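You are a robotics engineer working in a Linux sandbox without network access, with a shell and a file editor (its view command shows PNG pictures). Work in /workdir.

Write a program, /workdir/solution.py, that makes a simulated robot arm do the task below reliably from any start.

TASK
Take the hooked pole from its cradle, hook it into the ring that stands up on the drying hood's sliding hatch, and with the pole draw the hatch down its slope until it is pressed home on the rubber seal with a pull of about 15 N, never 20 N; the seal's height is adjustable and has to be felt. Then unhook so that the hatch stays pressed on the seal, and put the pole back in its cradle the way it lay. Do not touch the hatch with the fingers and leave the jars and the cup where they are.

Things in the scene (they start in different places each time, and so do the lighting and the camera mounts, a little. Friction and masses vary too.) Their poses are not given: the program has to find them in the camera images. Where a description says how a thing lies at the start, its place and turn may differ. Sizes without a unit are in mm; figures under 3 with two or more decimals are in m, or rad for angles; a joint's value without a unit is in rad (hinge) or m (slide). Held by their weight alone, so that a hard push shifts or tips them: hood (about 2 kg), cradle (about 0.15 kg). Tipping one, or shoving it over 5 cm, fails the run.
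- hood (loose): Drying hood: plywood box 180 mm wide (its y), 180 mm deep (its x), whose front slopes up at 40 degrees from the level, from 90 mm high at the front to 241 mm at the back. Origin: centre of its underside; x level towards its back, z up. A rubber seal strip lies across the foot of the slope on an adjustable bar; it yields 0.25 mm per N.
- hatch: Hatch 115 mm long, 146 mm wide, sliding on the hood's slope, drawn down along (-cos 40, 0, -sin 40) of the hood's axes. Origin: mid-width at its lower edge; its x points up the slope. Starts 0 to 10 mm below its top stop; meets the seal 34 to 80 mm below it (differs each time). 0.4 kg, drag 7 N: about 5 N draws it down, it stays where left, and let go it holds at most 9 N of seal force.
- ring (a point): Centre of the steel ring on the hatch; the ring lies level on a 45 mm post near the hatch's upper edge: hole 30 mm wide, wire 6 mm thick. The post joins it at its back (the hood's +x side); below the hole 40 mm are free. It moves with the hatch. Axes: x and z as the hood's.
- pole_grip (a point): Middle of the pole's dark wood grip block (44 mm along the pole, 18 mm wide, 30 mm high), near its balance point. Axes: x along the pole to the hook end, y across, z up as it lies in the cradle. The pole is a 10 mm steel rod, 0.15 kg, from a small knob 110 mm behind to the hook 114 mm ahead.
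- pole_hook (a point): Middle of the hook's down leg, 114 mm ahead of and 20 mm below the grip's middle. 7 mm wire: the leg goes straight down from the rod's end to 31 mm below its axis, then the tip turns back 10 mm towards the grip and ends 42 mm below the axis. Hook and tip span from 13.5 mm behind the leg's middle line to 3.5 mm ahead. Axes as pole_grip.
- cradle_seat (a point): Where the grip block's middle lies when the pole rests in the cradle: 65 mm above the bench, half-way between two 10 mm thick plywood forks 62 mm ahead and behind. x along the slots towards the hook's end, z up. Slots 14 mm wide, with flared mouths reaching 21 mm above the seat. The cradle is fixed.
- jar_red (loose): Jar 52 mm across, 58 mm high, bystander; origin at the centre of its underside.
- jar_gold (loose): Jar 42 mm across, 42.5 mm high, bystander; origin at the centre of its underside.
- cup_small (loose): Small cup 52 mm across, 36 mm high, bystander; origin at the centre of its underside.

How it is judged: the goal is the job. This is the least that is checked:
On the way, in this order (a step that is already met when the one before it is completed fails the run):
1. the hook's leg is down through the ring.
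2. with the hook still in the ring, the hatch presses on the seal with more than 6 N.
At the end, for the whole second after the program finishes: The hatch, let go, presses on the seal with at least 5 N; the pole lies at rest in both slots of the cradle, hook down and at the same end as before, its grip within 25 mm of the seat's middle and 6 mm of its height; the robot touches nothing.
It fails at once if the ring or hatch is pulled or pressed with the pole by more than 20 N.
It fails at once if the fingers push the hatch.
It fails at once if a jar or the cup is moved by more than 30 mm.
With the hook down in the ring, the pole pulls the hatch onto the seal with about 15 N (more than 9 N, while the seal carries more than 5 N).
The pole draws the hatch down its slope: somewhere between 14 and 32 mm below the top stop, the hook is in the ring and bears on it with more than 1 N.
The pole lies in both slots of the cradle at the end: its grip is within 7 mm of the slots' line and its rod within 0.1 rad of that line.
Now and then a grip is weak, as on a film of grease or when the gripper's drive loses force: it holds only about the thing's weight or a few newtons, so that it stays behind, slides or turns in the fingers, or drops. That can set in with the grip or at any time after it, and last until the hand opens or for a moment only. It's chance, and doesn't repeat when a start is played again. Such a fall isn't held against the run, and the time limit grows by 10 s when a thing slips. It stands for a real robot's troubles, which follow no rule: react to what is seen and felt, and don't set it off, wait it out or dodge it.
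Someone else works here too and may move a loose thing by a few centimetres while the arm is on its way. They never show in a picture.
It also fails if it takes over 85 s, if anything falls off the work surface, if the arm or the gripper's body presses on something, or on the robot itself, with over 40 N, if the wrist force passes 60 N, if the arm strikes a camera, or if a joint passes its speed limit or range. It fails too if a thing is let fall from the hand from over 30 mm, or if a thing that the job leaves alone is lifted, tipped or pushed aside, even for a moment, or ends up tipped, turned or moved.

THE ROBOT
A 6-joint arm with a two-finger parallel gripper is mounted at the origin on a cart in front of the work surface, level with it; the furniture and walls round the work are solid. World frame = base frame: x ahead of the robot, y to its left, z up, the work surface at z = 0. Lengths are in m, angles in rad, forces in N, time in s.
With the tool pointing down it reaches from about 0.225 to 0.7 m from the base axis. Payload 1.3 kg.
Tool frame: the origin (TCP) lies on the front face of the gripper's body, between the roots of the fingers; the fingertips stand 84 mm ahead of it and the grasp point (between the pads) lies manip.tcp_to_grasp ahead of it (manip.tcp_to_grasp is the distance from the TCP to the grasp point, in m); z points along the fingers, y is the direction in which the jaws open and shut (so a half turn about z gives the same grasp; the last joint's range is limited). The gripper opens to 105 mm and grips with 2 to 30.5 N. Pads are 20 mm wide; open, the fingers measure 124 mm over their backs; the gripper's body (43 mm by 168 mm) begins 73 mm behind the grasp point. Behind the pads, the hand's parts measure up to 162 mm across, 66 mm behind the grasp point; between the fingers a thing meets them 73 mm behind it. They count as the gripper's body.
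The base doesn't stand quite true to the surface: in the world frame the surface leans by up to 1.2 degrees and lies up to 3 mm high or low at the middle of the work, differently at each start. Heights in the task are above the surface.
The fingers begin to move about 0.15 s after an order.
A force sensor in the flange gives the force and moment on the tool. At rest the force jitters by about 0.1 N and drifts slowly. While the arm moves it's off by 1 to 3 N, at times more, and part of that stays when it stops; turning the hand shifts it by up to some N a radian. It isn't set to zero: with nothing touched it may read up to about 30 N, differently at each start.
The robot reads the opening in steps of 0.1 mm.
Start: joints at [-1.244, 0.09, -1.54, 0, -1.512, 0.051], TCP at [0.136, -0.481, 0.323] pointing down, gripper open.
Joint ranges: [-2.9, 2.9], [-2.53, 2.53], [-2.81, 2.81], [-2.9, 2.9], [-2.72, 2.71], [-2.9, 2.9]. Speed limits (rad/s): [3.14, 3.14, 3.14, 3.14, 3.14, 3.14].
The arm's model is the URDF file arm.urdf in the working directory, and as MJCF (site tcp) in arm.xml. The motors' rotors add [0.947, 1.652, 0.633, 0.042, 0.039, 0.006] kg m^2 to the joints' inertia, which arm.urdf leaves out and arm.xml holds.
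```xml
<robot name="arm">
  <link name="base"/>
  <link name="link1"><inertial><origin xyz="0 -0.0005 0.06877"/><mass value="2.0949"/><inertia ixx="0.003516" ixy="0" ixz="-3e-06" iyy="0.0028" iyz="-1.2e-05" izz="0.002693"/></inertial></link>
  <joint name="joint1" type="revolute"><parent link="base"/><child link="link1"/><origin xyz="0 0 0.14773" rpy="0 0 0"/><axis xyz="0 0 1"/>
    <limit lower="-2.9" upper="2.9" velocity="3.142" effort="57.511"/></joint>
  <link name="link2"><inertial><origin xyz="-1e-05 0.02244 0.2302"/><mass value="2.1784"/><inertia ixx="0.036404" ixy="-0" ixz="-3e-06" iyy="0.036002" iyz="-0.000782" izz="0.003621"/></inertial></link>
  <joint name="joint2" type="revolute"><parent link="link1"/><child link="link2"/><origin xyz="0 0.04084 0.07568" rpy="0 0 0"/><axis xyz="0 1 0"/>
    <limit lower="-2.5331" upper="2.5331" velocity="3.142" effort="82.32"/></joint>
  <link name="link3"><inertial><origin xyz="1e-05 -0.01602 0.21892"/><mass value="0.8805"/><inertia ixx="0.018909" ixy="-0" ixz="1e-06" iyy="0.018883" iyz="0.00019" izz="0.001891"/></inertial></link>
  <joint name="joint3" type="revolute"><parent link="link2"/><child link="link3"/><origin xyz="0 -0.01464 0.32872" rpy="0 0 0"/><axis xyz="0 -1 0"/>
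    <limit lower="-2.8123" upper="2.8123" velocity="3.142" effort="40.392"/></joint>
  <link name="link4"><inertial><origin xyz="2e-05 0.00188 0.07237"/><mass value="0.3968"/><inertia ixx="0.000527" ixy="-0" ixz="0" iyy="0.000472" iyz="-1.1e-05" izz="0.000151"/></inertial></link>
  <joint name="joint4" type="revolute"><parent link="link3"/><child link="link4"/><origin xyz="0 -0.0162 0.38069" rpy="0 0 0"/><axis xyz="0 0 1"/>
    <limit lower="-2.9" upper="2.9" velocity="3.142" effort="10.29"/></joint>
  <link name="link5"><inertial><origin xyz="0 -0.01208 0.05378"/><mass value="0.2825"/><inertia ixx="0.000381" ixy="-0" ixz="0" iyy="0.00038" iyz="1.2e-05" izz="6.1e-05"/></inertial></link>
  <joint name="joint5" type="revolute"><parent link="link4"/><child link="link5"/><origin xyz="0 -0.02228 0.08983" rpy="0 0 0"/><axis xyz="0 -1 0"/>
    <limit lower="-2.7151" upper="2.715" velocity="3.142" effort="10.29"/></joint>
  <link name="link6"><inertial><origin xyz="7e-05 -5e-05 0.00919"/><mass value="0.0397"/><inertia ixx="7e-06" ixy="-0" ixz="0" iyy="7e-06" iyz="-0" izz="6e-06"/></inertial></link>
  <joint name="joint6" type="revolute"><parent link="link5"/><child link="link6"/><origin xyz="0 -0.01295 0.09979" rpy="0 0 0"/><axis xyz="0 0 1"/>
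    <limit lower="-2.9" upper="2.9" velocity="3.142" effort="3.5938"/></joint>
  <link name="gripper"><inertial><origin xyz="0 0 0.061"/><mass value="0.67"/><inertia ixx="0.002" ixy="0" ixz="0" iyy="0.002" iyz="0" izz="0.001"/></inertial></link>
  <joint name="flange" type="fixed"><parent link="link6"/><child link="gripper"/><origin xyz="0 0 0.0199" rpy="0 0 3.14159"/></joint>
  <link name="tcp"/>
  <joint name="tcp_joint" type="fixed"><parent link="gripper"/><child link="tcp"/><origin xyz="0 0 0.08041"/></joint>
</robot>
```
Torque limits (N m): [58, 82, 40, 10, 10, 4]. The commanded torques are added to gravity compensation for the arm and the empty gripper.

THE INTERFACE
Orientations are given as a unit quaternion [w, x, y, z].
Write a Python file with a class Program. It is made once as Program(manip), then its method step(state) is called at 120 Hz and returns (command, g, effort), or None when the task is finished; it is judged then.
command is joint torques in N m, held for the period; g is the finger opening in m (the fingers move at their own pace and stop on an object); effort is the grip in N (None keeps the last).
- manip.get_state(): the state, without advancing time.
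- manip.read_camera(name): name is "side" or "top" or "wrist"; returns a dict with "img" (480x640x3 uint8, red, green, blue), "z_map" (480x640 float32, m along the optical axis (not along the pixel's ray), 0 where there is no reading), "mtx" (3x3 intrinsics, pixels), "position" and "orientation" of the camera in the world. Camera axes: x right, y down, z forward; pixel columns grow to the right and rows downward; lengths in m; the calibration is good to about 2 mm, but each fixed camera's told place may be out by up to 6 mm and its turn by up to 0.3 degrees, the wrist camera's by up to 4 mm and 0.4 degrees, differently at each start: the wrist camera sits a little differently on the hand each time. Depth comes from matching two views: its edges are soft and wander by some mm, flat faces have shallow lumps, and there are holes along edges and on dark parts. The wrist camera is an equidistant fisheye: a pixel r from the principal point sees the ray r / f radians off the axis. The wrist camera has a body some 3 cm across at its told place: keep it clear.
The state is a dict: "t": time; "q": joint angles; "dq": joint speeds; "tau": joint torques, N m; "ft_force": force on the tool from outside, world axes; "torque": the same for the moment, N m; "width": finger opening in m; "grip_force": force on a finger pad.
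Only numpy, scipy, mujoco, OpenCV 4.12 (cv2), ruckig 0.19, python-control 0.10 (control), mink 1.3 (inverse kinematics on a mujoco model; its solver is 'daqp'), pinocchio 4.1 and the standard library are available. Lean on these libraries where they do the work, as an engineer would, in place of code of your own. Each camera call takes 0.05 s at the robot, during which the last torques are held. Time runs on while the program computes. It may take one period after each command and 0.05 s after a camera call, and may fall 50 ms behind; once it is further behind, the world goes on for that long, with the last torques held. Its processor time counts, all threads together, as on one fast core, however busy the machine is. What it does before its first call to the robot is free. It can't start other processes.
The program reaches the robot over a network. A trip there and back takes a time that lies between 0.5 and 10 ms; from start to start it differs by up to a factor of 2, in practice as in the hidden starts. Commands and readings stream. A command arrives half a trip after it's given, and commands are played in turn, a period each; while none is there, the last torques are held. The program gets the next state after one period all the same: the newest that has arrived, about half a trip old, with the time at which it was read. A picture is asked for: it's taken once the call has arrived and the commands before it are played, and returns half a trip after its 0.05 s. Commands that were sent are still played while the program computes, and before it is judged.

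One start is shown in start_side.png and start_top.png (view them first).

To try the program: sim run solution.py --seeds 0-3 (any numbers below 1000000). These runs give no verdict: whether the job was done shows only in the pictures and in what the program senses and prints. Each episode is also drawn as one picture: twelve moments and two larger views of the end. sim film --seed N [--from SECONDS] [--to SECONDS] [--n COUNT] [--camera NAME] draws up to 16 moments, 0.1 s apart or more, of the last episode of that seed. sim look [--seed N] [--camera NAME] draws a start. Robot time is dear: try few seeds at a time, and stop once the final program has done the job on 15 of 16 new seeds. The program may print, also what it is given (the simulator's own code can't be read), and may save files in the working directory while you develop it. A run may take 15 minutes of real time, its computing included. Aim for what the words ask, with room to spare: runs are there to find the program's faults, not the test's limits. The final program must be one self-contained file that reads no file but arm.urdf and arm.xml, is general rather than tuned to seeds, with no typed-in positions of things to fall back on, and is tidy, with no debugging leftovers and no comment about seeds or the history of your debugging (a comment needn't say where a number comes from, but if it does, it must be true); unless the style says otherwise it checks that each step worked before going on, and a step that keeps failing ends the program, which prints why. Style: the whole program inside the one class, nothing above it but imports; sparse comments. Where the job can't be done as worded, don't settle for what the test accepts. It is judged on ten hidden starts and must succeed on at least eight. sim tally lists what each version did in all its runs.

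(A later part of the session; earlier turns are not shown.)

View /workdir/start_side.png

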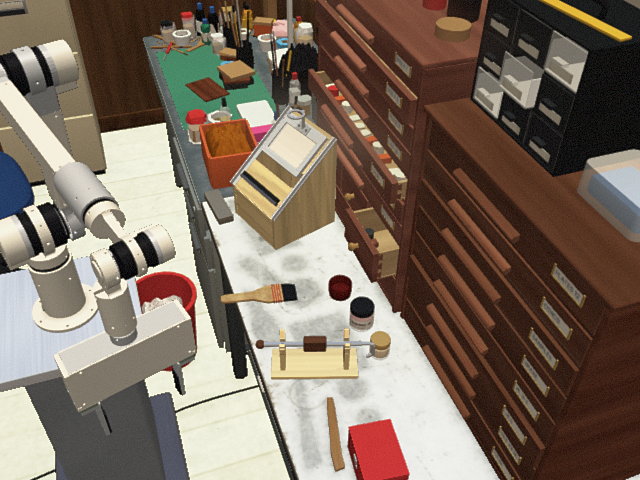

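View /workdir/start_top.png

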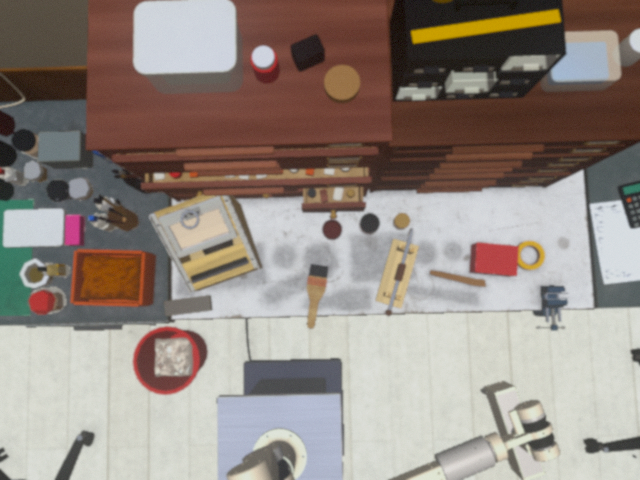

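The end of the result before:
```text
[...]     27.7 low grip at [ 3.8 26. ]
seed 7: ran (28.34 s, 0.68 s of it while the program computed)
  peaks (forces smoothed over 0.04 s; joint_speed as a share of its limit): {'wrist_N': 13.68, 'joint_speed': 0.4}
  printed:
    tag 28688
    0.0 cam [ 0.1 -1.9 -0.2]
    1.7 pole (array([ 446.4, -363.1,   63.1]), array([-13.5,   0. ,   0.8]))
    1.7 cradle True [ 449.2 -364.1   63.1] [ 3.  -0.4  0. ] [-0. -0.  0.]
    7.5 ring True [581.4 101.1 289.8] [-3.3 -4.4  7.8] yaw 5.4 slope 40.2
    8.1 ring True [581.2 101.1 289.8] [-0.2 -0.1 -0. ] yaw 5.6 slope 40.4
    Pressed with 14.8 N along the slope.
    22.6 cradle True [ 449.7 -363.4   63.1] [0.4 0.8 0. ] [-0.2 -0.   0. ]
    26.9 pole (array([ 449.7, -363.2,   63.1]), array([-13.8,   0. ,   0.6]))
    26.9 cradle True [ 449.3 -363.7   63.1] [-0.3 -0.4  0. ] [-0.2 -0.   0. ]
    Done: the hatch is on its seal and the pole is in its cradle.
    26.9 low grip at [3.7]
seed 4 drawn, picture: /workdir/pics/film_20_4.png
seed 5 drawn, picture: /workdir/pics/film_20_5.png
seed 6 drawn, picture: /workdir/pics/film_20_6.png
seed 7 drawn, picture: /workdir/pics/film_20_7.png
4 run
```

```bash
cd /workdir; sim run dev.py --seeds 8-19 > o.txt; grep -vE 'cradle True|cam \[|drawn|printed' o.txt | sed 's/(forces smoothed.*limit)//'
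```

```text
seed 8: ran (28.43 s, 0.53 s of it while the program computed)
  peaks : {'wrist_N': 13.4, 'joint_speed': 0.38}
    tag 2481
    1.7 pole (array([ 471.1, -340.6,   67. ]), array([ 3.5, -0.4,  1.3]))
    7.5 ring True [580.7 113.  284.5] [-9.9 -4.   6.2] yaw 11.3 slope 39.6
    8.1 ring True [581.  113.  284.6] [0.3 0.  0. ] yaw 11.3 slope 39.5
    Pressed with 14.6 N along the slope.
    27.0 pole (array([ 474. , -340.3,   67. ]), array([ 3.9, -0.4,  1. ]))
    Done: the hatch is on its seal and the pole is in its cradle.
    27.0 low grip at [ 3.8 25.2]
seed 9: ran (27.07 s, 0.68 s of it while the program computed)
  peaks : {'wrist_N': 13.37, 'joint_speed': 0.47}
    tag 52879
    1.9 pole (array([ 479.8, -305.7,   68.2]), array([14.5, -0.7, -6.4]))
    7.5 ring True [576.5  84.5 278.5] [-13.7  -3.1   2.8] yaw 3.0 slope 39.3
    8.2 ring True [576.4  84.6 278.4] [-0.1  0.1 -0. ] yaw 3.0 slope 39.5
    Pressed with 14.8 N along the slope.
    25.6 pole (array([ 484.8, -303.8,   68.1]), array([14.8, -0.7,  7. ]))
    Done: the hatch is on its seal and the pole is in its cradle.
    25.6 low grip at [ 3.9 23.9]
seed 10: ran (28.08 s, 0.68 s of it while the program computed)
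  peaks : {'wrist_N': 13.52, 'joint_speed': 0.38}
    tag 34998
    1.8 pole (array([ 468.2, -309.2,   67.7]), array([-20.9,  -0.8,  -1.2]))
    7.5 ring True [584.5 162.  288. ] [-13.4  -4.9  11.4] yaw 10.1 slope 39.2
    8.1 ring True [584.5 162.2 288.1] [-0.   0.2  0.1] yaw 10.2 slope 39.1
    Pressed with 14.6 N along the slope.
    26.7 pole (array([ 464.2, -305.9,   67.9]), array([-21. ,  -0.9,   7.6]))
    Done: the hatch is on its seal and the pole is in its cradle.
    26.7 low grip at [ 3.7 24.9]
seed 11: ran (29.47 s, 0.68 s of it while the program computed)
  peaks : {'wrist_N': 14.3, 'joint_speed': 0.39}
    tag 79908
    1.9 pole (array([ 484.5, -256.8,   64.7]), array([-17.1,   0.5,  -0.8]))
    7.4 ring True [571.  101.5 278.2] [ 0.6 -4.   8.4] yaw 0.6 slope 40.2
    8.0 ring True [571.  101.7 278.1] [-0.   0.1 -0.1] yaw 0.7 slope 40.4
    Pressed with 14.8 N along the slope.
    28.0 pole (array([ 478.6, -254.5,   64.6]), array([-16.7,   0.5,   2.8]))
    Done: the hatch is on its seal and the pole is in its cradle.
    28.0 low grip at [3.8]
seed 12: ran (30.03 s, 0.74 s of it while the program computed)
  peaks : {'wrist_N': 13.95, 'joint_speed': 0.41}
    tag 43477
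    1.8 pole (array([ 459.2, -315.2,   69.1]), array([-17.7,   0.9,   4.6]))
    7.6 ring True [575.  159.2 284.7] [-8.2 -8.7  6.7] yaw 4.7 slope 40.7
    8.2 ring True [575.1 158.8 284.7] [ 0.  -0.4 -0. ] yaw 4.7 slope 40.6
    Pressed with 15.1 N along the slope.
    28.6 pole (array([ 454.1, -311.6,   69. ]), array([-17.8,   0.8,   0.1]))
    Done: the hatch is on its seal and the pole is in its cradle.
    28.6 low grip at [ 3.7 26.8]
seed 13: ran (30.36 s, 0.85 s of it while the program computed)
  peaks : {'wrist_N': 13.99, 'joint_speed': 0.34}; upsets: ['hood was moved 32 mm at 8.0 s']
    tag 27029
    1.9 pole (array([ 472.1, -244.6,   67.4]), array([-23. ,  -0.4,   2. ]))
    4.7 grip [-0.9  0.3 -9.1] [ 0.1  0.2 -0. ] shift 1.1 cpu 0.04
    7.6 ring True [591.5 144.5 287.4] [-11.   -9.1  -3.2] yaw 5.8 slope 39.6
    8.2 ring True [574.1 118.1 287.4] [-17.4 -26.4  -0.1] yaw 5.6 slope 39.5
    9.0 ring True [574.3 118.  287.4] [ 0.1 -0.2  0. ] yaw 5.9 slope 39.5
    Pressed with 14.9 N along the slope.
    28.9 pole (array([ 467.7, -241.9,   67.5]), array([-23. ,  -0.5,   4.5]))
    Done: the hatch is on its seal and the pole is in its cradle.
    28.9 low grip at [ 4.  27.2]
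seed 14: ran (28.31 s, 0.68 s of it while the program computed)
  peaks : {'wrist_N': 13.29, 'joint_speed': 0.39}
    tag 66122
    1.7 pole (array([ 449. , -311.6,   67.3]), array([-0.6,  0.6,  1.9]))
    7.4 ring True [571.3  99.4 279.6] [ -5.9 -12.9   7.4] yaw 13.7 slope 40.2
    8.1 ring True [571.5  99.  279.5] [ 0.2 -0.4 -0.1] yaw 13.8 slope 40.3
    Pressed with 15.0 N along the slope.
    26.9 pole (array([ 457.3, -309.9,   67.4]), array([-0.5,  0.5, -0.7]))
    Done: the hatch is on its seal and the pole is in its cradle.
    26.9 low grip at [25.1]
seed 15: ran (28.17 s, 0.74 s of it while the program computed)
  peaks : {'wrist_N': 13.4, 'joint_speed': 0.44}
    tag 22446
    1.7 pole (array([ 475.9, -367.3,   60.3]), array([-7.1, -0.3,  6.7]))
    7.7 ring True [581.2 133.8 283.8] [ -5.1 -10.2   4.2] yaw 0.7 slope 39.9
    8.4 ring True [581.6 133.9 284. ] [0.4 0.1 0.2] yaw 0.9 slope 39.8
    Pressed with 14.7 N along the slope.
    26.8 pole (array([ 476.6, -366.4,   60.4]), array([-7.1, -0.3,  9.7]))
    Done: the hatch is on its seal and the pole is in its cradle.
    26.8 low grip at [3.8]
seed 16: ran (27.73 s, 0.57 s of it while the program computed)
  peaks : {'wrist_N': 13.33, 'joint_speed': 0.44}; upsets: ['hood was moved 20 mm at 7.8 s']
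    tag 59168
    1.8 pole (array([ 455.5, -336.2,   71.1]), array([ 7.1, -0.3,  1.2]))
    7.4 ring True [579.8  65.4 283.6] [-1.   2.4  3.6] yaw 2.1 slope 39.6
    8.1 ring True [583.6  85.1 283.4] [ 3.9 19.7 -0.2] yaw 2.3 slope 39.8
    8.7 ring True [584.   85.1 283.5] [0.4 0.  0.1] yaw 2.3 slope 39.6
    Pressed with 14.7 N along the slope.
    26.3 pole (array([ 459.1, -334.7,   71.1]), array([ 7.5, -0.3, -0.9]))
    Done: the hatch is on its seal and the pole is in its cradle.
    26.3 low grip at [ 3.8 24.6]
seed 17: ran (27.92 s, 0.46 s of it while the program computed)
  peaks : {'wrist_N': 13.83, 'joint_speed': 0.29}
    tag 133147
    1.9 pole (array([ 486.8, -257.5,   65.8]), array([-3. ,  0.2, -0.2]))
    7.2 ring True [572.6  43.4 284.6] [ -3.4 -10.2   3.2] yaw 11.8 slope 40.3
    7.9 ring True [572.6  43.3 284.7] [ 0.  -0.1  0. ] yaw 12.0 slope 40.4
    Pressed with 14.7 N along the slope.
    26.5 pole (array([ 491.8, -257.7,   65.7]), array([-2.8,  0.2,  1.1]))
    Done: the hatch is on its seal and the pole is in its cradle.
    26.5 low grip at [24.7]
seed 18: stopped at 65.90 s: the program stopped with an error, or used up its computing time (65.9 s, 1.25 s of it while the program computed)
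  peaks : {'wrist_N': 13.52, 'joint_speed': 0.56}; upsets: ['hood was moved 35 mm at 12.9 s']
    Traceback (most recent call last):
      File "/workdir/dev.py", line 865, in step
        pickle.dump((np.array(self.log),self.shots),open('/workdir/d/r_%s.pkl'%self.tag,'wb')); return None
        ~~~~~~~~~~~^^^^^^^^^^^^^^^^^^^^^^^^^^^^^^^^^^^^^^^^^^^^^^^^^^^^^^^^^^^^^^^^^^^^^^^^^^^
    OSError: [Errno 27] File too large
    tag 56929
    1.8 pole (array([ 451.7, -270.4,   67.2]), array([3.3, 0.9, 0.8]))
    7.4 ring True [570.3 125.9 284.1] [-11.8 -12.6   6.2] yaw 1.9 slope 40.9
    8.1 ring True [570.5 125.6 284.1] [ 0.2 -0.3 -0. ] yaw 1.9 slope 40.9
    16.8 ring True [555.5 158.  263.7] [11.5 33.8  9.6] yaw 1.6 slope 40.9
    Pressed with 0.5 N along the slope.
    22.4 ring True [556.7 183.6 263.9] [ 4.  20.3  5.2] yaw -2.6 slope 41.0
    Pressed with 2.3 N along the slope.
    28.7 ring True [560.6 204.6 264.2] [8.6 9.7 9.6] yaw -8.8 slope 40.8
    Pressed with 1.3 N along the slope.
    Setback at 28.7 s: the hood gives way before the pull is reached.
    30.6 grip [-2.5  0.1 -9.2] [ -2.2 -18.1  -0. ] shift 25.4 cpu 0.04
    Setback at 30.6 s: the pole moved in the fingers.
    31.1 ring True [577.8 205.8 278.4] [17.3  1.3 14.1] yaw -11.7 slope 40.8
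    33.3 grip [-3.5  0.4 -9.6] [  0.1 -19.5   0. ] shift 3.6 cpu 0.05
    33.3 ring True [585.5 203.8 285. ] [ 7.7 -2.   6.7] yaw -10.5 slope 40.8
    33.7 ring True [583.8 193.8 287.9] [ -1.8 -10.1   2.9] yaw -8.0 slope 41.0
    Setback at 34.1 s: the hook does not come out of the ring.
    34.5 ring True [584.6 200.8 285.1] [ 0.8  7.1 -2.8] yaw -10.8 slope 40.9
    36.6 cradle False [ 453.1 -269.9   67.2] [0. 0. 0.] [ 0. -0.  0.]
    41.2 pole (array([ 454.7, -270.2,   67.3]), array([3.3, 0.9, 2.3]))
    47.2 ring True [584.8 201.2 285.9] [0.2 0.4 0.8] yaw -10.9 slope 40.8
    47.9 ring True [584.9 201.2 285.8] [ 0.1 -0.  -0.1] yaw -10.8 slope 40.8
    Pressed with 14.7 N along the slope.
    65.8 pole (array([ 452.3, -269.4,   67.3]), array([3.2, 0.9, 2.2]))
    Done: the hatch is on its seal and the pole is in its cradle.
    65.8 low grip at [ 3.8 64.1]
seed 19: ran (28.79 s, 0.52 s of it while the program computed)
  peaks : {'wrist_N': 14.17, 'joint_speed': 0.42}
    tag 43943
    1.9 pole (array([ 449.8, -232.4,   64.8]), array([1.4, 0.9, 2.4]))
    7.5 ring True [576.2 148.2 287.3] [ -5.7 -11.1   3.1] yaw 1.1 slope 41.2
    8.2 ring True [576.1 148.3 287.4] [-0.1  0.1  0. ] yaw 1.1 slope 40.8
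    Pressed with 14.7 N along the slope.
    27.4 pole (array([ 454. , -231.7,   64.8]), array([ 1.6,  1. , -3.1]))
    Done: the hatch is on its seal and the pole is in its cradle.
    27.4 low grip at [ 3.8 25.6]
12 run
```

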